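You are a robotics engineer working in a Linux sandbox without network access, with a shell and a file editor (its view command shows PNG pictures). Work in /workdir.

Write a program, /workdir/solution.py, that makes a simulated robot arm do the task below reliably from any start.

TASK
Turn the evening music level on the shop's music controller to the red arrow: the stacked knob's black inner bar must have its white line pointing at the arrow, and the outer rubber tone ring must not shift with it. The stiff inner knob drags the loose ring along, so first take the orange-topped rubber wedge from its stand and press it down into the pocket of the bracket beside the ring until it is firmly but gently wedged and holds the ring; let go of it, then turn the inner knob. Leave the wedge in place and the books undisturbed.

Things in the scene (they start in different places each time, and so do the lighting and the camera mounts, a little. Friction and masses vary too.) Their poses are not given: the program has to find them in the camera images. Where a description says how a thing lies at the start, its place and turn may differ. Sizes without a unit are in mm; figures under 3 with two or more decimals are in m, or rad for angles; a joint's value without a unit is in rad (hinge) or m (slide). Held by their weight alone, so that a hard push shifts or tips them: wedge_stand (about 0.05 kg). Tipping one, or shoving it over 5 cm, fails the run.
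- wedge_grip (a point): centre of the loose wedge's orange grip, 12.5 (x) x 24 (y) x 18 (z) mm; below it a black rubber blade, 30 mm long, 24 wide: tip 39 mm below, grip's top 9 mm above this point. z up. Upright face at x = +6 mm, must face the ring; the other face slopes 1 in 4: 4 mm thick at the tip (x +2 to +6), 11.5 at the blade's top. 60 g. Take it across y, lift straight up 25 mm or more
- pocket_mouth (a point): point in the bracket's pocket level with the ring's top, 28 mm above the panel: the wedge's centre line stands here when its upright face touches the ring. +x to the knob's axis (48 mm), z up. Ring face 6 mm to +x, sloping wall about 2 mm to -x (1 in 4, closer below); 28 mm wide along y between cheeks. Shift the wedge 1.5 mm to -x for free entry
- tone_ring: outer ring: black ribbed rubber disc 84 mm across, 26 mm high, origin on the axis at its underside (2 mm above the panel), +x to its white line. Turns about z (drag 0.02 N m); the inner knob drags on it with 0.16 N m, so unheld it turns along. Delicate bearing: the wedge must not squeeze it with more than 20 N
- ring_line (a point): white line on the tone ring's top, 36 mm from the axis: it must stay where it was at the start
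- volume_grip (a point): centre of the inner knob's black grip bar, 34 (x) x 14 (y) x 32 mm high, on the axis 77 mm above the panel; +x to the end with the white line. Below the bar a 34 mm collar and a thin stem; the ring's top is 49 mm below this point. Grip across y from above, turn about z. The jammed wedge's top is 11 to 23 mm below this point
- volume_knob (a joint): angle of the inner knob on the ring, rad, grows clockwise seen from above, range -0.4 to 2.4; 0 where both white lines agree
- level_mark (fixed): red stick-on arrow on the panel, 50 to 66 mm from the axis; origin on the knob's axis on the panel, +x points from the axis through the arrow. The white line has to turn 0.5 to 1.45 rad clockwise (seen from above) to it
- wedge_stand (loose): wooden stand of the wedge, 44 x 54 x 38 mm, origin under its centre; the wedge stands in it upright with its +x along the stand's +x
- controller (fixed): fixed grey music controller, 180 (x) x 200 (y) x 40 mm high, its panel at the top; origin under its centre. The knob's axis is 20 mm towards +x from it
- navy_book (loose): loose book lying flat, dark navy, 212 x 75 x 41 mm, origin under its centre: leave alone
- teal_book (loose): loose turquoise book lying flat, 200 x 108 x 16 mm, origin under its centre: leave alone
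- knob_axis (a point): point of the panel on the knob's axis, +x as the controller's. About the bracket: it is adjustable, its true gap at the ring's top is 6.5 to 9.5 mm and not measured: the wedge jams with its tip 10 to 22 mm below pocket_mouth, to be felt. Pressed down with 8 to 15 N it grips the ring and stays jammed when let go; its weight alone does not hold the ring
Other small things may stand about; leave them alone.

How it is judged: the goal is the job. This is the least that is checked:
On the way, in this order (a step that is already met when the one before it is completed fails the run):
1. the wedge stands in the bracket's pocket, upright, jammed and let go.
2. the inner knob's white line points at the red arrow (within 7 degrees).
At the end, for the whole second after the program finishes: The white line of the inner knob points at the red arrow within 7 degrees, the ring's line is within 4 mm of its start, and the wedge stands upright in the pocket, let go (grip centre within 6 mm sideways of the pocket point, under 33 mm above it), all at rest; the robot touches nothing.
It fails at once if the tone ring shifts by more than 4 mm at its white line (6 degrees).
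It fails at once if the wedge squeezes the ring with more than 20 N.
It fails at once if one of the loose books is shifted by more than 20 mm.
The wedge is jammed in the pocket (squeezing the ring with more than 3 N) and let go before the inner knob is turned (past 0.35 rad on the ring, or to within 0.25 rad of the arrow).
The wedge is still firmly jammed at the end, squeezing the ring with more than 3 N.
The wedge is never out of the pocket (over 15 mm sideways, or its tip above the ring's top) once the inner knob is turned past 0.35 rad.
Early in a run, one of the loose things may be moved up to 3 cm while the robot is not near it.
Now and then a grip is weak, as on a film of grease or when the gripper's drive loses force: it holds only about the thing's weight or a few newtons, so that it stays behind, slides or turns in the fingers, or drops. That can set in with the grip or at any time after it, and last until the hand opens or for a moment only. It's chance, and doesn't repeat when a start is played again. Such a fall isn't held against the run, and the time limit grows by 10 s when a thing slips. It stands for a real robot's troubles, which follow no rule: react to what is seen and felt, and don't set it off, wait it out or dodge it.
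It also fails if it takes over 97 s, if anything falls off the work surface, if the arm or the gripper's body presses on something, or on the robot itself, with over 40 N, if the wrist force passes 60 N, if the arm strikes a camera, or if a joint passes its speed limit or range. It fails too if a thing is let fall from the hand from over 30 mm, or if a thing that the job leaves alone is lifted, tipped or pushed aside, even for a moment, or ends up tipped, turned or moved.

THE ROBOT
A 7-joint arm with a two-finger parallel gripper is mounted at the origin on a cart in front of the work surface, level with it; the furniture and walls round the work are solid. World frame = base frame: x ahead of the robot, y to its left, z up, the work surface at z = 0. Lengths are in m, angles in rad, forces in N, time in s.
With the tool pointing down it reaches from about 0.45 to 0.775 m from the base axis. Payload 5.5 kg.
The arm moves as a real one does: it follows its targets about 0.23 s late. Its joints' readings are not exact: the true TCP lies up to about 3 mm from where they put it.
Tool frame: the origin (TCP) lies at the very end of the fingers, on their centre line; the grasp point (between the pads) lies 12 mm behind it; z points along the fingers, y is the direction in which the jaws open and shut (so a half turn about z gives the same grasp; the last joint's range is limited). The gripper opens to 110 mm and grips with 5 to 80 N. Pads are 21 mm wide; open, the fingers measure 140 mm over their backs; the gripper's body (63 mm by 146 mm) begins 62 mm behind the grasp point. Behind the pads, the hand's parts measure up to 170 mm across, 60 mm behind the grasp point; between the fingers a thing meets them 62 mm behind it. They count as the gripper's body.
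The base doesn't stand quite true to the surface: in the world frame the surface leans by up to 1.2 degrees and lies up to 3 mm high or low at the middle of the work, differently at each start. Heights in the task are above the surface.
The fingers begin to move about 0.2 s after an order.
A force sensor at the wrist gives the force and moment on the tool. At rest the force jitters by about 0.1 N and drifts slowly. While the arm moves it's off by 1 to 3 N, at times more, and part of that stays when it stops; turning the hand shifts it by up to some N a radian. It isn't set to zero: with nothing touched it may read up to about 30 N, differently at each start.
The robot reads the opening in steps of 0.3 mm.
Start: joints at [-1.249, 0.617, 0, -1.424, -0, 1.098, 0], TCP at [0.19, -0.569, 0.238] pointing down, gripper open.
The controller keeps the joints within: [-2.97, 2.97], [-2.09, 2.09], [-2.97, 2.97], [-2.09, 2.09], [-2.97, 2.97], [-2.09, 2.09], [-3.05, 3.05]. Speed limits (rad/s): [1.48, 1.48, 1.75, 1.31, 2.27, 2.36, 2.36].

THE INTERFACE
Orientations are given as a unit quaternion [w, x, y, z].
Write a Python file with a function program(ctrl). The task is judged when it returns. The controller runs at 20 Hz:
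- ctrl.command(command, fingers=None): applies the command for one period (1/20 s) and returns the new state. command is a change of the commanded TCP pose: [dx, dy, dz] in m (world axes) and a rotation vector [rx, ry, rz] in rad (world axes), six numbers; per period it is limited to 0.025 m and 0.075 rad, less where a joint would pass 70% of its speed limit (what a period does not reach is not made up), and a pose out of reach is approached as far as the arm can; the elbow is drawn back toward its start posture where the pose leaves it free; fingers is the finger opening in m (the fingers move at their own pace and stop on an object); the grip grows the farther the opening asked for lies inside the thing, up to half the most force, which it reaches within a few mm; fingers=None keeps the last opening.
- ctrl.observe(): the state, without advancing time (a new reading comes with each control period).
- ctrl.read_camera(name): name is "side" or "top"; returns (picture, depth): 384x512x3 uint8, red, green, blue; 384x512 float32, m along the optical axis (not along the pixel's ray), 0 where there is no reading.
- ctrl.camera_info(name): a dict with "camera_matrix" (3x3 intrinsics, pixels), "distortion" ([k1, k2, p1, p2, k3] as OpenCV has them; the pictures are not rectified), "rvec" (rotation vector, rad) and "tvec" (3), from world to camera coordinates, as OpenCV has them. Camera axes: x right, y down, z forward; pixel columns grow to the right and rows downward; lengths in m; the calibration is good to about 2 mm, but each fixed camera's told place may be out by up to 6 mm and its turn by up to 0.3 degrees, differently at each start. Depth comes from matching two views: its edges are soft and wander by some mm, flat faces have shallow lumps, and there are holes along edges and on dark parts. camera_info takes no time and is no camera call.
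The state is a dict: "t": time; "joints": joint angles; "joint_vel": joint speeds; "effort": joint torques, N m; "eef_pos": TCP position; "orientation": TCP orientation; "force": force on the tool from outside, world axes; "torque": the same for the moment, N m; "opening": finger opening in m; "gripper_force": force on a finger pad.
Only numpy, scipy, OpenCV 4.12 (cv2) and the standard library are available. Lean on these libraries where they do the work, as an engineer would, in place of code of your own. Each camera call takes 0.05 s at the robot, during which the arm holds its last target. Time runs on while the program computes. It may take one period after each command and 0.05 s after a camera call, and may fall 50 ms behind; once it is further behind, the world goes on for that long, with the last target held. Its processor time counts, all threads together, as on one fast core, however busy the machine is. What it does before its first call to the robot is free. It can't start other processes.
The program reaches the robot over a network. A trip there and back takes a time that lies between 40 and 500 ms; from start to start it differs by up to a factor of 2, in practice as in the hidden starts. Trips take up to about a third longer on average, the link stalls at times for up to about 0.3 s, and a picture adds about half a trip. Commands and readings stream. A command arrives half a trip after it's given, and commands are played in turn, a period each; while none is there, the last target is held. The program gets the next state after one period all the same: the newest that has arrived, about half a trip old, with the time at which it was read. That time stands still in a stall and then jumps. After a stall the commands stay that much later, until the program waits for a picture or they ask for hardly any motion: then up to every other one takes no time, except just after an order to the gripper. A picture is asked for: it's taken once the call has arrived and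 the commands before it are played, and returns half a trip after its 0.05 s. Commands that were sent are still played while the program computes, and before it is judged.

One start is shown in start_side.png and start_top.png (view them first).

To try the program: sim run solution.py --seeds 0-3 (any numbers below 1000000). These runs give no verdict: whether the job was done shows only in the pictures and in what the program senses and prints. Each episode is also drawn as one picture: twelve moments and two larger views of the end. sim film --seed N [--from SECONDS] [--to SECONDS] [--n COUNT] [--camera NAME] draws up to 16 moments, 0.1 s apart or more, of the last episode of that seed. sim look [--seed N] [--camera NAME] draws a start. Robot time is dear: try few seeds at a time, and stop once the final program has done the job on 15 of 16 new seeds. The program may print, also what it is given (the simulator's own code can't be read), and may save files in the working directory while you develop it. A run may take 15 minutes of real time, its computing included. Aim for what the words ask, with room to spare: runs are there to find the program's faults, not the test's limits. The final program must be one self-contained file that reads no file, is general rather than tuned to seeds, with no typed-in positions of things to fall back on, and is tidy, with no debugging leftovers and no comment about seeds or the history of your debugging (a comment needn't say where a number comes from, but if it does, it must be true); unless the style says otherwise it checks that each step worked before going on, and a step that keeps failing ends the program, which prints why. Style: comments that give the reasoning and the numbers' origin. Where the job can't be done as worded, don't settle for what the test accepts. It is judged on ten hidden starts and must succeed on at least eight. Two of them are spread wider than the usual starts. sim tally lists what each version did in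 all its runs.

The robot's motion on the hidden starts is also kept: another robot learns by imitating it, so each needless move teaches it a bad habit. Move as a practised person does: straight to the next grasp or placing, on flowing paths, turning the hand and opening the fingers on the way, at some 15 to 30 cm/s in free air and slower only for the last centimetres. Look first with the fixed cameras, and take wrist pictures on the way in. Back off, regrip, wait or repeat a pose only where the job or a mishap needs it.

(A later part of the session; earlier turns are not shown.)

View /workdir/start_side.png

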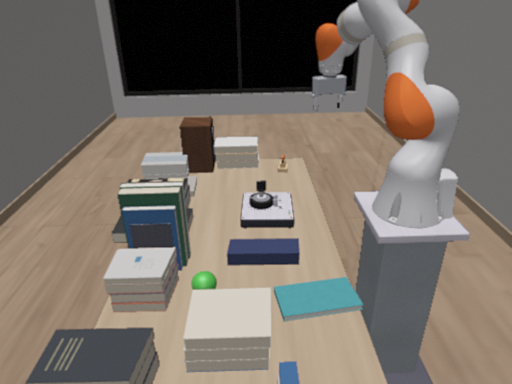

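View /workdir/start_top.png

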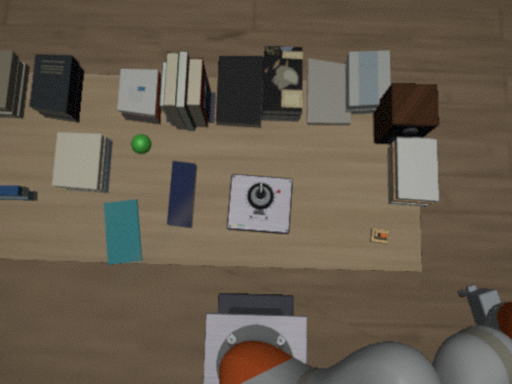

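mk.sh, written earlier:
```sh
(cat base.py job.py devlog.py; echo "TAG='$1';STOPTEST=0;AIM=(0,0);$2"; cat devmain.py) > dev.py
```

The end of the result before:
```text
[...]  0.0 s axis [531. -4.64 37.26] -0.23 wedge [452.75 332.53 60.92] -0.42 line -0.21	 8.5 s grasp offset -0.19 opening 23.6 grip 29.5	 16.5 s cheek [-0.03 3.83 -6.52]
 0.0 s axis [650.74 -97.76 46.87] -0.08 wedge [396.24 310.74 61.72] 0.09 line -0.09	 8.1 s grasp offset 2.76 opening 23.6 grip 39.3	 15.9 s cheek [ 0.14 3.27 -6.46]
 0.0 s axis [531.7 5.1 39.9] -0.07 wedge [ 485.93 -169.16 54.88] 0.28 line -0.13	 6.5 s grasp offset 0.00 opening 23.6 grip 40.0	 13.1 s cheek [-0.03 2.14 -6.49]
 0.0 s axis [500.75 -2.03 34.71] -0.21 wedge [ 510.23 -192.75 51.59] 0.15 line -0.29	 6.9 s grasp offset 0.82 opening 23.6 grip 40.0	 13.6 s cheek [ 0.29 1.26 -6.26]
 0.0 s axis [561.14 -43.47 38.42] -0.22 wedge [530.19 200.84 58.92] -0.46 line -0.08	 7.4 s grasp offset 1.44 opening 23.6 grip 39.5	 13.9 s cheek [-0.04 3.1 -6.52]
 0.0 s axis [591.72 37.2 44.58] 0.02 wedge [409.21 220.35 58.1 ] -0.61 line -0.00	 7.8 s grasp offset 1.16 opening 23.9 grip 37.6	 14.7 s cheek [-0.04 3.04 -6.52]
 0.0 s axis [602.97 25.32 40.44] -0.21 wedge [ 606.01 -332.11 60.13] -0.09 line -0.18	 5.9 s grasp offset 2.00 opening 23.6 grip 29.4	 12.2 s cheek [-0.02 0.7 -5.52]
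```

```bash
cd /workdir && ls && cat base.py
```

```bash
cd /workdir && cat job.py; cat mk.sh; cat ed.py; cat scan.py; cat chk.py
```

```text
base.py
chk.py
col.py
data
dev.py
devlog.py
devmain.py
e2.py
e2body.py
e3.py
e4.py
e5.py
ed.py
exp1.py
f1.py
f2.py
f3.py
fit0.py
grab.py
job.py
mk.sh
o8.txt
per0.py
pics
scan.py
start_side.png
start_top.png
t1.py
t2.py
t3.py
tz.py
v.py
v2.py
v3.py
v4.py
v5.py
v6.py
v7.py
import cv2
import numpy as np
from scipy import ndimage
from scipy.interpolate import BSpline
from scipy.spatial.transform import Rotation

cv2.setNumThreads(1)

PERIOD = 0.05
X, Y, Z = np.eye(3)


class Failure(Exception):
    """A step that cannot be completed; the message says why."""


def unit(v):
    return v / np.linalg.norm(v)


def wrap(angle, period=2 * np.pi):
    return (angle + period / 2) % period - period / 2


class Frame:
    """A rigid pose: the columns of R are its axes, p is its origin."""

    def __init__(self, R, p):
        self.R, self.p = np.array(R, float), np.array(p, float)

    def world(self, points):
        return np.asarray(points, float) @ self.R.T + self.p

    def local(self, points):
        return (np.asarray(points, float) - self.p) @ self.R

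    def at(self, x=0.0, y=0.0, z=0.0, yaw=0.0, pitch=0.0):
        """The frame that has the given pose within this one."""
        turn = Rotation.from_euler("ZY", [yaw, pitch]).as_matrix()
        return Frame(self.R @ turn, self.world([x, y, z]))

    def shifted(self, offset):
        return Frame(self.R, self.p + offset)

    @property
    def yaw(self):
        return np.arctan2(self.R[1, 0], self.R[0, 0])


def level_frame(normal, origin, yaw=0.0):
    y = unit(np.cross(normal, [np.cos(yaw), np.sin(yaw), 0.0]))
    return Frame(np.column_stack([np.cross(y, normal), y, normal]), origin)


# ---------------------------------------------------------------- shapes
# A shape is a list of parts in painting order (later ones hide earlier ones);
# a part is a list of polygons that share one colour.

def prism(bottom, top):
    """The side faces and, last, the top face of a convex solid."""
    n = len(bottom)
    sides = [np.array([bottom[i], bottom[(i + 1) % n], top[(i + 1) % n], top[i]]) for i in range(n)]
    return [[face] for face in sides + [np.array(top)]]


def rect(x0, x1, y0, y1, z):
    return np.array([(x0, y0, z), (x1, y0, z), (x1, y1, z), (x0, y1, z)], float)


def box(x0, x1, y0, y1, z0, z1):
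    return prism(rect(x0, x1, y0, y1, z0), rect(x0, x1, y0, y1, z1))


def merged(parts):
    return [[face for part in parts for face in part]]


def circle(radius, z):
    a = np.arange(24) * np.pi / 12
    return np.column_stack([radius * np.cos(a), radius * np.sin(a), np.full(24, z)])


def cylinder(radius, z0, z1):
    parts = prism(circle(radius, z0), circle(radius, z1))
    return merged(parts[:-1]) + parts[-1:]


def placed(shape, **pose):
    frame = Frame(np.eye(3), np.zeros(3)).at(**pose)
    return [[frame.world(face) for face in part] for part in shape]


def bar_shape(angle):
    """Collar, grip bar and its white line; origin on the panel at the axis."""
    bar = box(-17, 17, -7, 7, 61, 93) + [[rect(3, 17, -1.5, 1.5, 93)]]
    return cylinder(17, 55, 61) + placed(bar, yaw=angle)


def controller_shape(angle):
    """Case, panel, bracket and knob; origin on the panel at the axis."""
    case = rect(-109, 69, -99.7, 99.7, -0.5)
    return (prism(case - [0, 0, 32.8], case)[:4] + prism(case, rect(-105.7, 65.7, -95.5, 95.5, 0))
            + box(-49, -43, -19, -14, 0, 27)
            + cylinder(42, 3.2, 28) + [[circle(29.7, 28)], [circle(15, 28)]]
            + box(-58, -49, -19, 19, 0, 26) + box(-49, -43, 14, 19, 0, 27)
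            + cylinder(7, 28, 55)[:1] + bar_shape(angle))


TIP = np.array([6.0, 0.0, -39.0])  # the tip's edge on the upright face, from wedge_grip


def wedge_shape(hidden=0.0):
    """Blade (less a hidden length at its tip) and grip; origin at wedge_grip."""
    blade = prism(rect(2 - hidden / 4, 6, -12, 12, hidden - 39), rect(-5.5, 6, -12, 12, -9))
    return merged(blade) + box(-6.5, 6, -12, 12, -9, 9)


STAND_GRIP = 58.0   # height of wedge_grip in the stand
STAND_LEAN = -0.04  # the wedge leans back a little in its slot
STAND = (box(-20.7, 23.3, -27, 27, -STAND_GRIP, -39) + box(-11.4, 13.7, -19.2, 19.2, -39, -20.7)
         + placed(wedge_shape(hidden=18), pitch=STAND_LEAN))


def hand_shape(opening, held=()):
    """The gripper, upright, with its +y end toward the viewer; origin at the TCP."""
    y = opening / 2
    return (box(-10, 10, -y - 13, -y - 2.5, 0.5, 76) + merged(box(-10.4, 10.4, -y - 2.5, -y, 0.5, 26))
            + list(held)
            + merged(box(-10.4, 10.4, y, y + 2.5, 0.5, 26)) + box(-10, 10, y + 2.5, y + 13, 0.5, 76)
            + box(-23.5, 23.5, -73, 73, 76, 145)[:4] + box(-23.5, 23.5, -73, 73, 145, 149)
            + cylinder(30.5, 149, 157)[:1])


# ---------------------------------------------------------------- vision

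class Camera:
    def __init__(self, ctrl, name):
        info = ctrl.camera_info(name)
        self.ctrl, self.name = ctrl, name
        self.K, self.distortion = info["camera_matrix"], info["distortion"]
        R = cv2.Rodrigues(np.asarray(info["rvec"], float))[0].T
        self.frame = Frame(R, -1000 * R @ np.ravel(info["tvec"]))
        pixels = np.dstack(np.meshgrid(np.arange(512.0), np.arange(384.0)))
        rays = cv2.undistortPoints(pixels.reshape(-1, 1, 2), self.K, self.distortion)
        self.rays = np.dstack([rays.reshape(384, 512, 2), np.ones((384, 512))]) @ R.T

    def project(self, points):
        local = self.frame.local(points).reshape(-1, 3)
        return cv2.projectPoints(local, np.zeros(3), np.zeros(3), self.K, self.distortion)[0][:, 0]

    def across(self, point):
        """Two directions square to the line of sight: sideways, and up the picture."""
        sight = unit(point - self.frame.p)
        sideways = unit(np.cross(self.frame.R[:, 1], sight))
        return sideways, np.cross(sideways, sight)

    def meet(self, pixels, frame, height):
        """Where the mean ray of some pixels passes a height in a frame, as (x, y) in that frame.

        On a small thing of known height this is better than its depth.
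        """
        ray, eye = self.rays[pixels].mean(0) @ frame.R, frame.local(self.frame.p)
        return (eye + ray * (height - eye[2]) / ray[2])[:2]

    def look(self):
        return View(self, *self.ctrl.read_camera(self.name))


class View:
    """One picture with its point cloud (NaN where there is no depth)."""

    def __init__(self, camera, picture, depth):
        self.camera, self.picture = camera, picture.astype(np.float32)
        self.cloud = camera.rays * np.where(depth > 0, 1000 * depth, np.nan)[..., None] + camera.frame.p

    def table(self):
        """The work surface: a plane fitted to the points near z = 0 within the arm's reach."""
        points = self.cloud[::2, ::2].reshape(-1, 3)
        reach = np.hypot(points[:, 0], points[:, 1])
        points = points[(abs(points[:, 2]) < 30) & (reach > 400) & (reach < 750) & (points[:, 0] > 300)]
        if len(points) < 500:
            raise Failure(f"the {self.camera.name} camera does not show the work surface")
        design = np.column_stack([points[:, :2], np.ones(len(points))])
        plane = np.array([0, 0, np.median(points[:, 2])])
        for band in (10, 7, 5, 4):
            near = abs(points[:, 2] - design @ plane) < band
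            plane = np.linalg.lstsq(design[near], points[near, 2], rcond=None)[0]
        return level_frame(unit(np.array([-plane[0], -plane[1], 1])), [0, 0, plane[2]])

    def orange(self):
        r, g, b = np.moveaxis(self.picture, 2, 0)
        return (r > 90) & (b < 0.5 * r) & (g > 0.3 * r) & (g < 0.76 * r)


def blobs(mask, least):
    labels, _ = ndimage.label(mask)
    sizes = np.bincount(labels.ravel())
    return [labels == i for i in np.flatnonzero(sizes >= least) if i]


class Patch:
    """Compares the part of a picture around a shape with a rendering of that shape.

    A pixel covers about 3 mm, so poses have to be found to a fraction of one.
    The shape is drawn finely and blurred as the camera does; the colour of each
    part is solved for, which makes the comparison independent of the lighting.
    """

    FINE = 6      # subpixels along a pixel
    BLUR = 0.7    # pixels; this and the squaring of brightness fit the recorded pictures
    NOISE = 8.0   # grey levels; larger differences count only linearly

    def __init__(self, view, shape, frame, margin=2, backdrop=None):
        self.camera = view.camera
        corners = self.camera.project(frame.world(np.vstack(merged(shape)[0])))
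        self.corner = np.maximum(corners.min(0) - margin - 2, 0).astype(int)
        end = np.minimum(corners.max(0) + margin + 4, (512, 384)).astype(int)
        if min(end - self.corner) < 5:
            raise Failure(f"what is looked for lies outside the {self.camera.name} picture")
        self.window = np.s_[self.corner[1]:end[1], self.corner[0]:end[0]]
        self.picture = view.picture[self.window]
        self.backdrop = None if backdrop is None else (backdrop.picture[self.window] / 255) ** 2
        self.size = self.picture.shape[:2]
        self.pixel = np.arange(np.prod(self.size)).reshape(self.size).repeat(self.FINE, 0).repeat(self.FINE, 1)
        self.mask = ndimage.binary_dilation(self.coverage(shape, frame)[..., 0] < 0.5, iterations=margin)

    def coverage(self, shape, frame):
        """The share of each pixel that shows the background (channel 0) and each part."""
        labels = np.zeros(self.pixel.shape, np.uint8)
        pixels = self.camera.project(frame.world(np.vstack(merged(shape)[0])))
        fine = np.rint(((pixels - self.corner + 0.5) * self.FINE - 0.5) * 16).astype(np.int32)
        start = 0
        for label, part in enumerate(shape, 1):
            for face in part:
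                outline = fine[start:start + len(face)]
                start += len(face)
                if cv2.contourArea(outline, oriented=True) < 0:  # faces the camera
                    cv2.fillConvexPoly(labels, outline, label, shift=4)
        n = len(shape) + 1
        counts = np.bincount((self.pixel * n + labels).ravel(), minlength=np.prod(self.size) * n)
        shares = counts.reshape(*self.size, n).astype(np.float32) / self.FINE ** 2
        return cv2.GaussianBlur(shares, (5, 5), self.BLUR)

    def difference(self, shape, frame):
        shares = self.coverage(shape, frame)[self.mask].astype(float)
        seen = self.picture[self.mask]
        known = 0.0
        if self.backdrop is not None:
            known, shares = shares[:, :1] * self.backdrop[self.mask], shares[:, 1:]
        light = (seen / 255) ** 2
        weight = base = (255 / (seen.mean(1, keepdims=True) + 30)) ** 2
        for _ in range(2):  # the second pass discounts pixels that show something else
            weighted = (shares * weight).T
            colours = np.linalg.solve(weighted @ shares + 0.05 * np.eye(len(weighted)),
                                      weighted @ (light - known) + 0.05 * light.mean(0))
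            error = seen - 255 * np.sqrt(shares @ np.clip(colours, 0, 1) + known)
            weight = base / (1 + (error ** 2).mean(1, keepdims=True) / 100)
        return error.ravel()


def misfit(error):
    return np.mean(np.hypot(error, Patch.NOISE)) - Patch.NOISE


def refine(difference, start, step, spread=np.inf):
    """Minimise a picture difference by reweighted Gauss-Newton steps.

    Renderings change in small jumps, on which a line search stalls, so slopes
    are taken over `step`. `spread` is how far from `start` the values are expected.
    """
    start, step = np.array(start, float), np.array(step, float)
    stiffness = np.diag(0.1 + 100 * (step / spread) ** 2)
    u = np.zeros(len(start))
    for _ in range(5):
        error = difference(start + u * step)
        slopes = np.column_stack([difference(start + (u + e / 2) * step) - difference(start + (u - e / 2) * step)
                                  for e in np.eye(len(u))])
        weighted = slopes.T / np.hypot(error, Patch.NOISE)
        change = np.linalg.solve(weighted @ slopes + stiffness, weighted @ error + stiffness @ u)
        u -= np.clip(change, -1.5, 1.5)
        if abs(change).max() < 0.1:
            break
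    return start + u * step, misfit(error)


def fit_on_table(view, shape, guess, search=(), yaw_step=0.02):
    """Slide and turn a shape in its own x-y plane until it matches the picture.

    `search` lists (x, y, yaw) offsets of which the best is taken to start from.
    """
    if len(search):
        reach = np.abs(search)[:, :2].max()
        patch = Patch(view, shape, guess, margin=3 + int(reach / 3))
        x, y, yaw = min(search, key=lambda s: misfit(patch.difference(shape, guess.at(s[0], s[1], yaw=s[2]))))
        guess = guess.at(x, y, yaw=yaw)
    for _ in range(2):
        patch = Patch(view, shape, guess)
        (x, y, yaw), rest = refine(lambda s: patch.difference(shape, guess.at(s[0], s[1], yaw=s[2])),
                                   [0, 0, 0], [1.5, 1.5, yaw_step])
        guess = guess.at(x, y, yaw=yaw)
        if np.hypot(x, y) < 1.5:
            break
    return guess, rest


def find_controller(view, table):
    """The knob_axis frame and the white line's angle in it, from the top camera."""
    points = table.local(view.cloud)
    height = points[..., 2]
    light = view.picture.min(2) > 70
    for blob in blobs((abs(height - 40) < 9) & light, 1500):
        centre, size, turn = cv2.minAreaRect(points[blob][:, :2].astype(np.float32))
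        if abs(min(size) - 175) > 20 or abs(max(size) - 195) > 20:
            continue
        knob = ndimage.binary_fill_holes(blob) & (height > 62) & ~light
        if knob.sum() < 100:
            continue
        # Of the rectangle's four directions, +x is the one toward the knob.
        toward = points[knob][:, :2].mean(0) - centre
        heading = np.arctan2(toward[1], toward[0])
        yaw = heading + wrap(np.radians(turn) - heading, np.pi / 2)
        axis = table.at(*centre, 40, yaw).at(x=20)
        axis, _ = fit_on_table(view, controller_shape(0), axis)
        return axis, find_line(view, axis)
    raise Failure("the controller is not to be seen")


def find_line(view, axis):
    """The white line is the brightest direction on the bar's top; the bar's outline refines it."""
    angles = np.radians(np.arange(-180, 180, 5))
    spokes = np.array([(r * np.cos(a), r * np.sin(a), 93) for a in angles for r in (4, 6, 8)])
    u, v = view.camera.project(axis.world(spokes)).T
    brightness = ndimage.map_coordinates(view.picture.mean(2), [v, u], order=1).reshape(len(angles), -1)
    angle = angles[brightness.mean(1).argmax()]
    patch = Patch(view, bar_shape(angle), axis)
    return refine(lambda a: patch.difference(controller_shape(a[0]), axis), [angle], [0.08])[0][0]


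def find_arrow(view, axis):
    """The arrow's direction from the axis: the centroid of the redness 46 to 70 mm out on the panel."""
    grid = np.dstack([*np.meshgrid(np.arange(-70.0, 71), np.arange(-70.0, 71)), np.zeros((141, 141))])
    grid = grid[abs(np.linalg.norm(grid, axis=2) - 58) < 12]
    u, v = view.camera.project(axis.world(grid)).T
    redness = ndimage.map_coordinates(view.picture[..., 0] - view.picture[..., 1], [v, u], order=1)
    redness -= np.median(redness)
    if redness.max() < 30:
        raise Failure("the red arrow is not to be seen")
    weight = np.maximum(redness - 0.3 * redness.max(), 0)
    weight[np.linalg.norm(grid - grid[redness.argmax()], axis=1) > 14] = 0
    x, y, _ = weight @ grid
    return np.arctan2(y, x)


def find_wedge(view, table):
    """The wedge_grip frame of the wedge in its stand, from the top camera."""
    points = table.local(view.cloud)
    found = []
    for blob in blobs(view.orange() & (abs(points[..., 2] - 55) < 25), 12):
        if blob.sum() > 120:
            continue
        guess = table.at(*view.camera.meet(blob, table, STAND_GRIP + 7), STAND_GRIP)
        turns = [(0, 0, a) for a in np.radians(np.arange(-90, 90, 15))]
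        found.append(fit_on_table(view, STAND, guess, turns, yaw_step=0.06))
    if not found:
        raise Failure("the wedge is not to be seen")
    return min(found, key=lambda f: f[1])[0]


def find_hand(view, backdrop, guess, opening, reach):
    """Where the side camera sees the hand, whose orientation is known, and the misfit."""
    camera = view.camera
    if guess.local(camera.frame.p)[1] < 0:
        guess = guess.at(yaw=np.pi)
    shape = hand_shape(opening)
    sideways, up = camera.across(guess.world([0, 0, 100]))

    def patch_at(frame, margin):
        patch = Patch(view, shape, frame, margin, backdrop)
        flange = camera.project(frame.world([0, 30, 155]))[0, 1]
        patch.mask[:max(int(flange) - patch.corner[1], 0)] = False  # the wrist is not modelled
        return patch

    def moved(s):
        return guess.shifted(s[0] * sideways + s[1] * up)

    steps = np.arange(-reach, reach + 1, 4)
    patch = patch_at(guess, 2 + reach // 3)
    guess = moved(min(((a, b) for a in steps for b in steps),
                      key=lambda s: misfit(patch.difference(shape, moved(s)))))

    # The distance comes from the depth of the body's flat end, well inside its soft edges.
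    end = np.zeros(view.picture.shape[:2], np.uint8)
    face = guess.world([(-15, 73, 87), (15, 73, 87), (15, 73, 137), (-15, 73, 137)])
    cv2.fillConvexPoly(end, np.rint(camera.project(face)).astype(np.int32), 1)
    gaps = guess.local(view.cloud[end > 0])[:, 1] - 73
    gaps = gaps[abs(gaps) < 30]
    if len(gaps) < 20:
        raise Failure("the side camera does not show the hand")
    gap = gaps[abs(gaps - np.median(gaps)) < 8].mean()
    sight = np.cross(up, sideways)
    guess = guess.shifted(sight * gap / (sight @ guess.R[:, 1]))

    patch = patch_at(guess, 2)
    shift, rest = refine(lambda s: patch.difference(shape, moved(s)), [0, 0], [1.5, 1.5])
    return moved(shift).p, rest


def find_blade(view, backdrop, hand, opening, guess):
    """The held wedge's frame within the hand, from the blade that shows below the fingers.

    The jaws fix its y, yaw and roll. Returns None if no blade is there.
    """
    def wedge(s):  # x and z of the tip's front edge, and the pitch
        return Frame(np.eye(3), [s[0], 0, s[1]]).at(yaw=guess.yaw, pitch=s[2]).at(*-TIP)

    def difference(s):
        held = [[wedge(s).world(face) for face in part] for part in wedge_shape()]
        return patch.difference(hand_shape(opening, held), hand)

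    patch = Patch(view, wedge_shape(), hand.at(*guess.p), 5, backdrop)
    x, _, z = guess.world(TIP)
    start = min(([x + a, z + b, STAND_LEAN - a / 60] for a in (-6, -3, 0, 3, 6) for b in (-8, -4, 0, 4)),
                key=lambda s: misfit(difference(s)))
    best, rest = refine(difference, start, [1.5, 2, 0.06], spread=[6, 4, 0.04])
    empty = misfit(patch.difference(hand_shape(opening), hand))
    return wedge(best) if rest < empty - 0.2 else None


class Survey:
    """Reconciles what the two cameras and the arm say about where things are.

    Each of the three has its own small, smooth error: a camera is shifted and
    turned, the arm's readings are shifted and slightly warped. These errors and
    the things' places are solved for together, by linear least squares.
    """

    def __init__(self, cameras):
        self.eyes = {camera.name: camera.frame.p for camera in cameras}
        self.sightings = []

    def error_map(self, observer, point):
        """Maps the 24 unknown errors, each of unit variance, to the observer's error at a point."""
        block = np.zeros((3, 24))
        if observer == "arm":  # up to 3 mm, changing by a few mm over a metre
            block[:, :12] = np.hstack([1.3 * np.eye(3), np.kron(np.eye(3), 0.002 * (point - 550 * X))])
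        else:  # up to 6 mm and 0.3 degrees
            start = 12 + 6 * list(self.eyes).index(observer)
            turn = np.cross(np.eye(3), point - self.eyes[observer]).T
            block[:, start:start + 6] = np.hstack([3.5 * np.eye(3), 0.0025 * turn])
        return block

    def add(self, observer, thing, point, *directions):
        """The observer puts the thing at the point, known along each (direction, sigma)."""
        self.sightings += [(observer, thing, point, d, sigma) for d, sigma in directions]

    def solve(self):
        first = {}
        for _, thing, point, _, _ in self.sightings:
            first.setdefault(thing, point)
        column = {thing: 24 + 3 * i for i, thing in enumerate(first)}
        prior = np.diag([1.0] * 24 + [0.01] * 3 * len(first))
        rows, values = np.zeros((len(self.sightings), len(prior))), []
        for row, (observer, thing, point, d, sigma) in zip(rows, self.sightings):
            row[:24] = d @ self.error_map(observer, point) / sigma
            row[column[thing]:column[thing] + 3] = d / sigma
            values.append(d @ (point - first[thing]) / sigma)
        u = np.linalg.lstsq(np.vstack([rows, prior]), np.r_[values, np.zeros(len(prior))], rcond=None)[0]
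        return u[:24], {thing: first[thing] + u[c:c + 3] for thing, c in column.items()}

    def where(self, thing, observer):
        errors, places = self.solve()
        return places[thing] + self.error_map(observer, places[thing]) @ errors

    def convert(self, frame, source, observer):
        """A frame as the source gives it -> as the observer would."""
        change = self.error_map(observer, frame.p) - self.error_map(source, frame.p)
        return frame.shifted(change @ self.solve()[0])


# ---------------------------------------------------------------- the arm

FLIP = np.diag([-1.0, 1.0, -1.0])  # tool axes <-> hand axes (z up, jaws along y)


class Arm:
    """Streams poses of the hand frame to the robot and keeps the latest state."""

    def __init__(self, ctrl):
        self.ctrl = ctrl
        self.observe()
        self.target = self.pose
        self.fingers = None

    def observe(self):
        self.state = self.ctrl.observe()

    @property
    def pose(self):
        R = Rotation.from_quat(self.state["orientation"], scalar_first=True).as_matrix()
        return Frame(R @ FLIP, 1000 * np.asarray(self.state["eef_pos"]))

    @property
    def opening(self):
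        return 1000 * self.state["opening"]

    @property
    def grip(self):
        return self.state["gripper_force"]

    @property
    def wrench(self):
        return np.concatenate([self.state["force"], self.state["torque"]])

    def step(self, target=None, fingers=None):
        """One period. The fingers get an order only when it is a new one."""
        target = target or self.target
        turn = Rotation.from_matrix(target.R @ self.target.R.T).as_rotvec()
        order = None if fingers is None or fingers == self.fingers else fingers / 1000
        self.state = self.ctrl.command(np.concatenate([(target.p - self.target.p) / 1000, turn]), order)
        self.target = target
        if fingers is not None:
            self.fingers = fingers

    def hold(self, seconds, fingers=None):
        """Stand still; returns the mean wrench meanwhile."""
        readings = []
        for _ in range(round(seconds / PERIOD)):
            self.step(fingers=fingers)
            readings.append(self.wrench)
        return np.mean(readings, 0)

    def path(self, goal, via=(), speed=280.0, spin=1.0):
        """Poses, one a period, along a spline that rounds off the via points."""
        start = self.target
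        points = np.array([start.p, *via, goal.p])
        degree = min(len(points) - 1, 2)
        knots = np.r_[[0] * degree, np.linspace(0, 1, len(points) - degree + 1), [1] * degree]
        curve = BSpline(knots, points, degree)(np.linspace(0, 1, 200))
        arc = np.r_[0, np.cumsum(np.linalg.norm(np.diff(curve, axis=0), axis=1))]
        turn = Rotation.from_matrix(goal.R @ start.R.T).as_rotvec()
        # An even speed, smoothed into gentle ramps that are longer for faster moves.
        even = max(arc[-1] / speed, np.linalg.norm(turn) / spin, 0.1)
        ramp = np.hanning(7 + int(arc[-1] / even / 30))[1:-1]
        shares = np.cumsum(np.convolve(np.ones(int(np.ceil(even / PERIOD))), ramp))
        for share in shares / shares[-1]:
            point = [np.interp(share * arc[-1], arc, column) for column in curve.T]
            turned = min(share / 0.9, 1.0) if len(via) else share  # the turn is done before arriving
            yield Frame(Rotation.from_rotvec(turned * turn).as_matrix() @ start.R, point)

    def move(self, goal, via=(), fingers=None, **pace):
        for pose in self.path(goal, via, **pace):
            self.step(pose, fingers)
```

```text


# ---------------------------------------------------------------- the job

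WEDGE_WIDTH, BAR_WIDTH, PAD_WIDTH = 24.0, 14.0, 21.0
GRIP_RATE = 32.0    # N of grip for each mm that the jaws are asked inside a thing (measured)
SENSOR_LEVER = 0.22  # m from the wrist sensor to the blade (measured); moments are less noisy than forces
HOLD_HEIGHT = 4.0   # wedge_grip above the fingertips, which so stay 13 mm clear of the deepest jam
ENTRY_GAP = 1.5     # between blade and ring on entering; the pocket leaves 2.5 to 5.5 in all
DEEPEST = 24.0      # the tip jams at most 22 mm below the mouth
PRESS = 14.0        # N; of the 8 to 15 N that jam the wedge, more holds the ring better
TRIES = 4


class WedgeLost(Exception):
    """The wedge is not in the fingers."""


def bar_lag(opening):
    """The angle between bar and pads at which the jaws stand this far apart."""
    angles = np.linspace(0, 1.1, 50)
    on_pad_edges = BAR_WIDTH / np.cos(angles) + PAD_WIDTH * np.tan(angles)
    on_bar_corners = BAR_WIDTH * np.cos(angles) + 34 * np.sin(angles)
    return np.interp(opening + 0.15, np.minimum(on_pad_edges, on_bar_corners), angles)


class Job:
    def __init__(self, ctrl):
        self.top, self.side = Camera(ctrl, "top"), Camera(ctrl, "side")
        self.arm = Arm(ctrl)
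        self.survey = Survey([self.top, self.side])

    def say(self, text):
        print(f"{self.arm.state['t']:5.1f} s  {text}")

    def run(self):
        self.look_around()
        self.reach_for_wedge()
        for _ in range(TRIES):
            try:
                self.take_wedge()
                self.seat_wedge()
                self.press_wedge()
                break
            except WedgeLost:
                self.say("the wedge is not in the fingers")
                self.return_for_wedge()
        else:
            raise Failure("the wedge keeps slipping from the fingers")
        self.turn_knob()

    # ---- looking

    def look_around(self):
        self.backdrop = self.side.look()
        view = self.top.look()
        table, self.side_table = view.table(), self.backdrop.table()
        axis, self.line = find_controller(view, table)
        self.arrow = find_arrow(view, axis)
        wedge = find_wedge(view, table)
        self.normal = unit(table.R[:, 2] + self.side_table.R[:, 2])
        self.axis_yaw, self.wedge_yaw, self.wedge_name = axis.yaw, wedge.yaw, "wedge"
        self.survey.add("top", "axis", axis.p, (X, 0.3), (Y, 0.3), (Z, 0.5))
        self.survey.add("top", "wedge", wedge.p, (X, 0.5), (Y, 0.5), (Z, 0.7))
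        guess = self.side_table.at(*self.side_table.local(axis.p)[:2], 40, axis.yaw)
        search = [(x, y, 0) for x in (-10, 0, 10) for y in (-15, 0, 15)]
        seen, _ = fit_on_table(self.backdrop, controller_shape(self.line), guess, search)
        self.side_sees("axis", seen.p, 0.4, 0.5, (Z, 0.4))
        for i, spot in enumerate([(-150, 0, 0), (0, -300, 0), (0, 300, 0)]):
            for name, plane in (("top", table), ("side", self.side_table)):
                point = plane.world(plane.local(axis.p + spot) * [1, 1, 0])
                self.survey.add(name, f"table {i}", point, (Z, 0.8))
        self.say(f"the knob has to turn {np.degrees(wrap(self.line - self.arrow)):.0f} degrees")
        self.say(f"axis {axis.p} {axis.yaw:.2f} wedge {wedge.p} {wedge.yaw:.2f} line {self.line:.2f}")  #DEV

    def side_sees(self, thing, point, sideways_sigma, up_sigma, *more):
        sideways, up = self.side.across(point)
        self.survey.add("side", thing, point, (sideways, sideways_sigma), (up, up_sigma), *more)

    def axis(self):
        return level_frame(self.normal, self.survey.where("axis", "arm"), self.axis_yaw)

    def mouth(self):
        return self.axis().at(-48, 0, 28)

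    def wedge(self, observer="arm"):
        return level_frame(self.normal, self.survey.where(self.wedge_name, observer), self.wedge_yaw)

    def over_pocket(self):
        """Where the hand holds the tip 20 mm above the pocket, clear against the background."""
        return self.mouth().at(-ENTRY_GAP, 0, 20 + 39 - HOLD_HEIGHT)

    def look_at_hand(self, reach):
        """Tie the side camera to the arm where it stands; returns the view and the hand in it."""
        arm = self.arm
        arm.hold(0.35)  # the arm's lag has to die away
        view = self.side.look()
        arm.observe()
        reading = arm.pose
        guess = self.survey.convert(reading, "arm", "side")
        seen, rest = find_hand(view, self.backdrop, guess, arm.opening, reach)
        name, body = f"hand {arm.state['t']}", reading.R @ [0, 0, 80]
        self.survey.add("arm", name, reading.p + body, (X, 0.2), (Y, 0.2), (Z, 0.2))
        self.side_sees(name, seen + body, 0.5, 0.6, (reading.R[:, 1], 1.3))
        self.say(f"hand {seen - reading.p} vs guess {seen - guess.p} misfit {rest:.1f}")  #DEV
        return view, Frame(reading.R, seen)

    def check_stand(self, view):
        """The stand may have been moved since the first look, and the arm now hides it from above."""
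        expected, table = self.wedge("side"), self.side_table
        patch = Patch(view, STAND, expected, margin=1)
        change = misfit((patch.picture - self.backdrop.picture[patch.window])[patch.mask])
        if change < 1.0 and self.wedge_name == "wedge":
            guess = table.at(*table.local(expected.p)[:2], STAND_GRIP, expected.yaw)
            seen, rest = fit_on_table(view, STAND, guess, yaw_step=0.06)
            self.say(f"stand change {change:.2f} {seen.p - expected.p} {rest:.1f}")  #DEV
            if np.linalg.norm(seen.p - expected.p) < 5:  # otherwise it is partly hidden
                self.side_sees(self.wedge_name, seen.p, 0.7, 0.8, (Z, 0.6))
            return
        near = view.orange() & (np.linalg.norm(view.cloud - expected.p, axis=2) < 70)
        if near.sum() < 8 or np.median(table.local(view.cloud[near])[:, 2]) < 40:
            raise Failure("the wedge is no longer in its stand")
        guess = table.at(*self.side.meet(near, table, STAND_GRIP), STAND_GRIP, expected.yaw)
        search = [(0, y, a) for y in (-5, 0, 5) for a in (-0.5, -0.25, 0, 0.25, 0.5)]
        seen, rest = fit_on_table(view, STAND, guess, search, yaw_step=0.06)
        self.say(f"the wedge stands {np.linalg.norm(seen.p - expected.p):.0f} mm from where it was")
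        self.say(f"stand MOVED {change:.2f} {seen.p - expected.p} {seen.yaw - expected.yaw:.2f} {rest:.1f}")  #DEV
        self.wedge_name, self.wedge_yaw = self.wedge_name + "'", seen.yaw
        self.side_sees(self.wedge_name, seen.p, 0.7, 0.8, (Z, 0.6))

    def check_wedge_in_pocket(self):
        view, expected = self.side.look(), self.survey.convert(self.jammed, "arm", "side")
        near = view.orange() & (np.linalg.norm(np.cross(self.side.rays, expected.p - self.side.frame.p), axis=2) < 22)
        if near.sum() < 8:
            raise Failure("the wedge is not to be seen in the pocket")
        sight = unit(self.side.rays[near].mean(0))
        off = np.linalg.norm(np.cross(sight, expected.p - self.side.frame.p))
        self.say(f"wedge off {off:.1f} n {near.sum()}")  #DEV
        if off > 12:
            raise Failure("the wedge does not stand in the pocket")

    # ---- the wedge

    def reach_for_wedge(self):
        """Swing round the base, above everything on the surface, to just over the wedge."""
        here, hover = self.arm.target.p, self.wedge().at(z=46)
        bearings = np.linspace(np.arctan2(here[1], here[0]), np.arctan2(hover.p[1], hover.p[0]), 5)
        radii = np.linspace(np.hypot(*here[:2]), np.hypot(*hover.p[:2]), 5)
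        arc = np.column_stack([radii * np.cos(bearings), radii * np.sin(bearings), np.linspace(here[2], 190, 5)])
        self.arm.move(hover, [*arc[1:-1], hover.world([0, 0, 70])], fingers=46)

    def return_for_wedge(self):
        hover = self.wedge().at(z=46)
        self.arm.move(hover, [self.arm.target.world([0, 0, 40]), hover.world([0, 0, 30])], fingers=46)

    def close_on(self, width, start):
        """Close steadily until the grip is firm; returns the opening, grip and moment about x meanwhile."""
        arm, log = self.arm, []
        for order in [*np.arange(start, width - 2, -0.9), *[width - 2] * 28]:
            arm.step(fingers=order)
            log.append((arm.opening, arm.grip, arm.wrench[3:] @ arm.target.R[:, 0]))
            if arm.grip > 20:
                break
        return np.array(log).T

    def holds_wedge(self):
        return self.arm.grip > 0.05 and self.arm.opening > WEDGE_WIDTH - 1

    def take_wedge(self):
        arm = self.arm
        view, _ = self.look_at_hand(reach=16)
        self.check_stand(view)
        grasp = self.wedge().at(z=-HOLD_HEIGHT)
        arm.move(grasp, [grasp.world([0, 0, 42]), grasp.world([0, 0, 25])], fingers=38, speed=100)
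        opening, grip, moment = self.close_on(WEDGE_WIDTH, 35)
        # The cameras are weakest along the jaws. The finger that touches first, and the opening
        # at which it does, tell where the wedge really stood (half a mm is lost to its turn).
        touch = np.argmax(grip > 0.02)
        if touch >= 3:
            side = np.sign(moment[touch:touch + 2].mean() - moment[touch - 3:touch].mean())
            offset = side * max(opening[touch - 1:touch + 1].mean() - WEDGE_WIDTH - 0.5, 0) / 2
            self.survey.add("arm", self.wedge_name, grasp.world([0, offset, HOLD_HEIGHT]), (grasp.R[:, 1], 0.5))
            self.say(f"grasp offset {offset:.2f} opening {arm.opening:.1f} grip {arm.grip:.1f}")  #DEV
        if arm.grip < 20 and self.holds_wedge():
            self.say("the grip is weak: gripping again")
            arm.hold(0.5, fingers=32)
            self.close_on(WEDGE_WIDTH, 28)
        if not self.holds_wedge():
            raise WedgeLost
        # Straight up out of the slot, then over to hang 20 mm above the pocket.
        hover = self.over_pocket()
        for pose in arm.path(hover, [grasp.world([0, 0, 30]), grasp.world([0, 0, 85]), hover.world([-5, 0, 20])]):
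            arm.step(pose)
            if not self.holds_wedge():
                raise WedgeLost

    def find_held_wedge(self):
        """The wedge's frame within the hand: it leans in its stand, and it may have slipped."""
        arm = self.arm
        view, seen = self.look_at_hand(reach=4)
        if not self.holds_wedge():
            raise WedgeLost
        usual = Frame(np.eye(3), [0, 0, HOLD_HEIGHT + 0.5]).at(x=0.5, pitch=STAND_LEAN)
        held = find_blade(view, self.backdrop, seen, arm.opening, usual)
        if held is None:
            raise Failure("the wedge's blade is not to be seen below the fingers")
        name, reading = f"tip {arm.state['t']}", arm.pose
        slipped = np.linalg.norm(held.world(TIP) - usual.world(TIP)) > 4.5
        self.side_sees(name, seen.world(held.world(TIP)), 0.5, 1.0)
        sigmas = (9, 0.2, 9) if slipped else (1.5, 0.2, 1.0)
        self.survey.add("arm", name, reading.world(usual.world(TIP)), *zip(reading.R.T, sigmas))
        tip = reading.local(self.survey.where(name, "arm"))
        self.say(f"held {held.p} tip {held.world(TIP)} pitch {-np.arcsin(held.R[2, 0]):.3f} fused {tip}")  #DEV
        return held.shifted(tip - held.world(TIP))

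    def feel(self, tare, frame):
        """The force on the blade in a frame's axes."""
        wrench = self.arm.wrench - tare
        moment = wrench[3:] @ frame.R
        return np.array([-moment[1] / SENSOR_LEVER, moment[0] / SENSOR_LEVER, wrench[:3] @ frame.R[:, 2]])

    def seat_wedge(self):
        """Lower the blade into the pocket until it sits there; after a miss, look again and aim aside."""
        arm, aside = self.arm, 0.0
        for forward in (0, -1.2, 1.2, -2.6, 2.6):
            held, mouth = self.find_held_wedge(), self.mouth()
            R = mouth.R @ held.R.T  # stands the wedge upright
            # With the hand at the origin of `entry`, the tip is level with the ring's top.
            entry = Frame(mouth.R, mouth.world([6 - ENTRY_GAP + forward, aside, 0]) - R @ held.world(TIP))
            entry = entry.at(*AIM); arm.ctrl.notes.update(mouth=entry.p, R=mouth.R)  #DEV
            arm.move(Frame(R, entry.world([0, 0, 4])), [entry.world([0, 0, 6])], speed=50)
            tare = arm.hold(0.3, fingers=WEDGE_WIDTH - 6 / GRIP_RATE)
            if self.lower_blade(entry, R):
                return
            self.say("the blade met the pocket's rim")
            arm.hold(0.3)
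            push = self.feel(tare, entry)[1]  # a cheek's rounded edge pushes toward the middle
            aside = 1.6 * np.sign(push) if abs(push) > 0.7 else 0.0
            arm.move(self.over_pocket(), fingers=WEDGE_WIDTH - 2, speed=80)
        raise Failure("the blade does not go into the pocket")

    def lower_blade(self, entry, R):
        """Feel the way down. Returns whether the wedge is seated, rather than stopped by the rim.

        The arm is stiff and its readings come late. So the target never runs more than 2 mm ahead of
        the last reading, and the grip is so light that the pads give before the ring is hurt.
        """
        arm = self.arm
        tare, spot, cheek = arm.hold(0.15), entry.local(arm.target.p), None
        for _ in range(400):
            force, at = self.feel(tare, entry), entry.local(arm.pose.p)
            if not self.holds_wedge():
                return self.abandon_or_follow(at)
            if force[2] - np.hypot(*force[:2]) > 2.5 or at[2] < -DEEPEST + 0.5:  # more than rubbing
                break
            if at[2] > -1 and np.abs(force).max() < 1:
                tare = tare + 0.2 * (arm.wrench - tare)
            floor = -DEEPEST
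            if cheek is None:
                # The turning ring drags the wedge to +y, and a wedge that slides works loose.
                # So lay it against that cheek, while it is still too high to touch the ring.
                floor = -6.5
                if at[2] < -3 and (force[1] < -1.0 - abs(force[0]) or at[1] > 5):
                    cheek = spot[1] = at[1] - 0.1
                    self.say(f"cheek {at}")  #DEV
                elif at[2] < -3:
                    spot[1] = min(spot[1] + 0.25, at[1] + 1.3)
            down = np.clip(spot[2] - max(at[2] - 2.0, floor), 0, 0.3)
            spot[2] -= down
            spot[0] += 0.004 * force[0] + (down / 4 if force[0] > 0.4 else 0)  # follow the 1 in 4 wall
            arm.step(Frame(R, entry.world(spot)))
        else:
            raise Failure("the arm does not follow into the pocket")
        spot[2] = at[2] - 0.5
        arm.step(Frame(R, entry.world(spot)))
        self.say(f"stop at {at} force {force}")  #DEV
        if cheek is None:
            return False
        # The cheek leaves the wedge 2 mm off the pocket's middle, and so tells where the knob is too.
        grip = Frame(R, entry.world([at[0], cheek, at[2]]))
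        off = self.mouth().local(grip.p)[1] - 2
        self.survey.add("arm", "axis", self.axis().world([0, off, 0]), (entry.R[:, 1], 0.4))
        self.jammed = self.mouth().at(0, 2, 39 + max(at[2], -19))
        self.lowest = entry.world([0, 0, -DEEPEST - 3])[2]
        return True

    def abandon_or_follow(self, at):
        raise WedgeLost

    def press_wedge(self):
        """Let the wedge settle flat against ring and wall, then press it home and let go.

        Jammed the least bit askew it would right itself when let go, and lose its hold.
        """
        arm = self.arm
        for _ in range(TRIES):
            start = arm.target
            tare = self.regrip()
            if arm.grip > 10 and self.push_down(tare):
                arm.hold(0.3, fingers=42)
                return
            self.say("the pads slide on the wedge: gripping again")
            arm.hold(0.3, fingers=WEDGE_WIDTH + 4)
            arm.move(start, speed=30)
        raise Failure("the wedge cannot be pressed home")

    def regrip(self):
        """Ease the jaws open and shut them again; returns the sensor's reading without load."""
        arm = self.arm
        arm.hold(0.25, fingers=WEDGE_WIDTH + 1.5)
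        was_open = False
        for _ in range(30):
            arm.step(fingers=WEDGE_WIDTH - 20 / GRIP_RATE)
            was_open = was_open or arm.grip < 0.5
            if was_open and arm.grip > 10:
                break
        if arm.opening < WEDGE_WIDTH - 0.45 and arm.grip < 0.05:
            raise WedgeLost
        return arm.hold(0.15)

    def push_down(self, tare):
        """Build up the pressing force; False if the hand goes on sinking without it."""
        arm = self.arm
        start = arm.target
        base = Frame(self.mouth().R, start.p)
        outward = unit(start.p * [1, 1, 0]) @ base.R
        spot, pressed = np.zeros(3), 0.0
        for _ in range(120):
            force, at = self.feel(tare, base), base.local(arm.pose.p)
            pressed += 0.5 * (force[2] - pressed)
            if pressed > PRESS - 0.6:
                self.say(f"pressed the wedge home with {pressed:.1f} N")
                self.say(f"at {at} force {force}")  #DEV
                return True
            if at[2] < -4 or arm.pose.p[2] < self.lowest:
                return False
            # The arm gives 1 mm for 43 N, the wedge 1 mm for 25 N or less (both measured).
            goal = at[2] - force[2] / 43 - (PRESS - force[2]) / 21
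            spot[2] -= np.clip(spot[2] - goal, 0.005, 0.15)
            spot[:2] += 0.004 * force[:2] * [1, force[1] > 0 or force[1] < -1]
            # Pressing bends the arm outward by about 0.04 mm/N (measured), which would tilt the wedge.
            bend = 0.04 * min(-spot[2] * 20, PRESS) * outward
            arm.step(Frame(start.R, base.world(spot - bend)))
        return False

    # ---- the knob

    def turn_knob(self):
        arm = self.arm
        # The fingertips stay above the collar and the wedge. The jaws lead the bar a little, so that
        # closing can only nudge it clockwise, the way in which the wedge is backed by the cheek.
        grasp = self.axis().at(z=71, yaw=self.line - 0.06)
        via = [arm.target.world([0, 0, 22])]
        if abs(self.line) > 0.4:  # the open jaws do not pass the bar end-on
            via = [arm.target.world([0, 0, 70]), grasp.world([0, 0, 45])]
        arm.move(grasp, via, speed=130)
        self.check_wedge_in_pocket()
        for _ in range(TRIES):
            tare = arm.hold(0.1)
            self.close_on(BAR_WIDTH, 23)
            self.say(f"bar opening {arm.opening:.1f} grip {arm.grip:.1f}")  #DEV
            if arm.opening < BAR_WIDTH - 1:
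                raise Failure("the knob's bar is not between the fingers")
            if arm.grip > 20 and self.twist(tare):
                break
            self.say("the grip on the knob is weak: gripping again")
            arm.hold(0.8)
            lag = bar_lag(arm.opening)
            arm.hold(0.3, fingers=42)
            arm.move(arm.target.at(yaw=lag - 0.04))
        else:
            raise Failure("the knob keeps slipping in the fingers")
        DEVHOOK(self, tare)  #DEV
        arm.hold(0.3, fingers=36)
        arm.move(arm.target.at(z=55), speed=150)
        self.check_wedge_in_pocket()
        self.say("done")

    def twist(self, tare):
        """Turn the gripped bar to the arrow, yielding sideways to its axis; False if it slips.

        Friction can keep the pads a few degrees askew on the bar. The opening shows
        by how much, and the hand turns on by as much.
        """
        arm, axis = self.arm, self.axis()
        spot, lag = axis.local(arm.target.p), bar_lag(arm.opening)
        goal = axis.at(*spot, yaw=self.arrow)
        turn = list(arm.path(goal, spin=0.8))
        for i, pose in enumerate(turn + [goal] * 40):
            if bar_lag(arm.opening) > 0.3 or arm.grip < 5:
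                return False
            lag += 0.3 * (bar_lag(arm.opening) - lag)
            error = wrap(arm.pose.yaw + lag - goal.yaw)
            if i >= len(turn) and abs(error) < 0.02:
                self.say(f"the bar points at the arrow, within {np.degrees(abs(error)):.1f} degrees by the hand's angle")
                self.say(f"AXIS ERROR {axis.local(arm.pose.p)} opening {arm.opening:.1f} lag {lag:.3f}")  #DEV
                return True
            force = (arm.wrench - tare)[:3] @ axis.R
            spot[:2] += 0.3 * (axis.local(arm.pose.p) + force / 25 - spot)[:2]
            arm.step(Frame(pose.at(yaw=-lag * min((i + 1) / len(turn), 1)).R, axis.world(spot)))
        return False


def program(ctrl):
    try:
        Job(ctrl).run()
    except Failure as reason:
        print(f"Stopped: {reason}.")
(cat base.py job.py devlog.py; echo "TAG='$1';STOPTEST=0;AIM=(0,0);$2"; cat devmain.py) > dev.py
class F:
    def __init__(s,p):s.p=p;s.s=open(p).read()
    def __call__(s,a,b):
        assert s.s.count(a)>=1,a
        s.s=s.s.replace(a,b);open(s.p,'w').write(s.s)
    def between(s,a,b,new):
        i=s.s.index(a);j=s.s.index(b,i);s.s=s.s[:i]+new+s.s[j:];open(s.p,'w').write(s.s)
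from t2 import *
import glob,sys
for f in sorted(sum([glob.glob(a) for a in sys.argv[1:]],[])):
    d=pickle.load(open(f,'rb'));L=d['log'];out=[]
    fo=np.array([x[2] or 0 for x in L]);g=np.array([x[3]['gripper_force'] for x in L]);o=np.array([x[3]['opening']*1e3 for x in L]);t=np.array([x[3]['t'] for x in L])
    for i in range(16,len(L)):
        if np.ptp(fo[i-15:i+1])==0 and o[i]-fo[i]>.05:
            exp=min(40,32*(o[i]-fo[i]))
            if g[i]<.5*exp-3:out.append((round(t[i],1),L[i][0],round(g[i],1)))
    cl='';
    if 'mouth' in d['notes'] and any(x[0]=='take_wedge' for x in L):
        K=Frame(d['notes']['R'],d['notes']['mouth']).at(49,0,-34-28);best=99
        for tag,c,_,s in L:
            if tag in('take_wedge','reach_for_wedge'):
                h=pose(s);P=K.local(h.world([(x,y,z) for x in(-10,0,10) for y in(-25,0,25) for z in(0,20)]+[(x,y,z) for x in(0,6) for y in(-12,12) for z in(-35,-15)]))
                best=min(best,np.hypot(np.maximum(np.hypot(P[:,0],P[:,1])-18,0),np.maximum(P[:,2]-93,0)).min())
        cl='knob clearance %.0f'%best
    print(f,cl,'j4 %.2f'%min(x[3]['joints'][3] for x in L),'stall %.2f'%np.diff(t)[[L[i][0]==L[i+1][0] and L[i][0] in('lower_blade','twist') for i in range(len(L)-1)]].max(initial=0),out[:6])
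from t2 import *
import sys
ims=[]
for f in sys.argv[1:]:
    d=pickle.load(open(f,'rb'));cam=Camera(C(d),'top');V=[View(cam,*r) for t,n,r,s,i in d['pics'] if n=='top']
    if len(V)<2:continue
    ax,line=find_controller(V[0],V[0].table());ar=find_arrow(V[0],ax);end=find_line(V[-1],ax)
    print(f,'line start %.1f end %.1f arrow %.1f'%tuple(np.degrees([line,end,ar])))
    g=np.mgrid[75:-75:-.4,75:-75:-.4];P=np.dstack([g[0],g[1],g[0]*0+28]);uv=cam.project(ax.world(P)).reshape(*P.shape[:2],2).astype(np.float32)
    ims.append(np.vstack([cv2.remap(v.picture,uv[...,0],uv[...,1],cv2.INTER_CUBIC) for v in(V[0],V[-1])]))
cv2.imwrite('pics/a.png',tile(ims,5))
```

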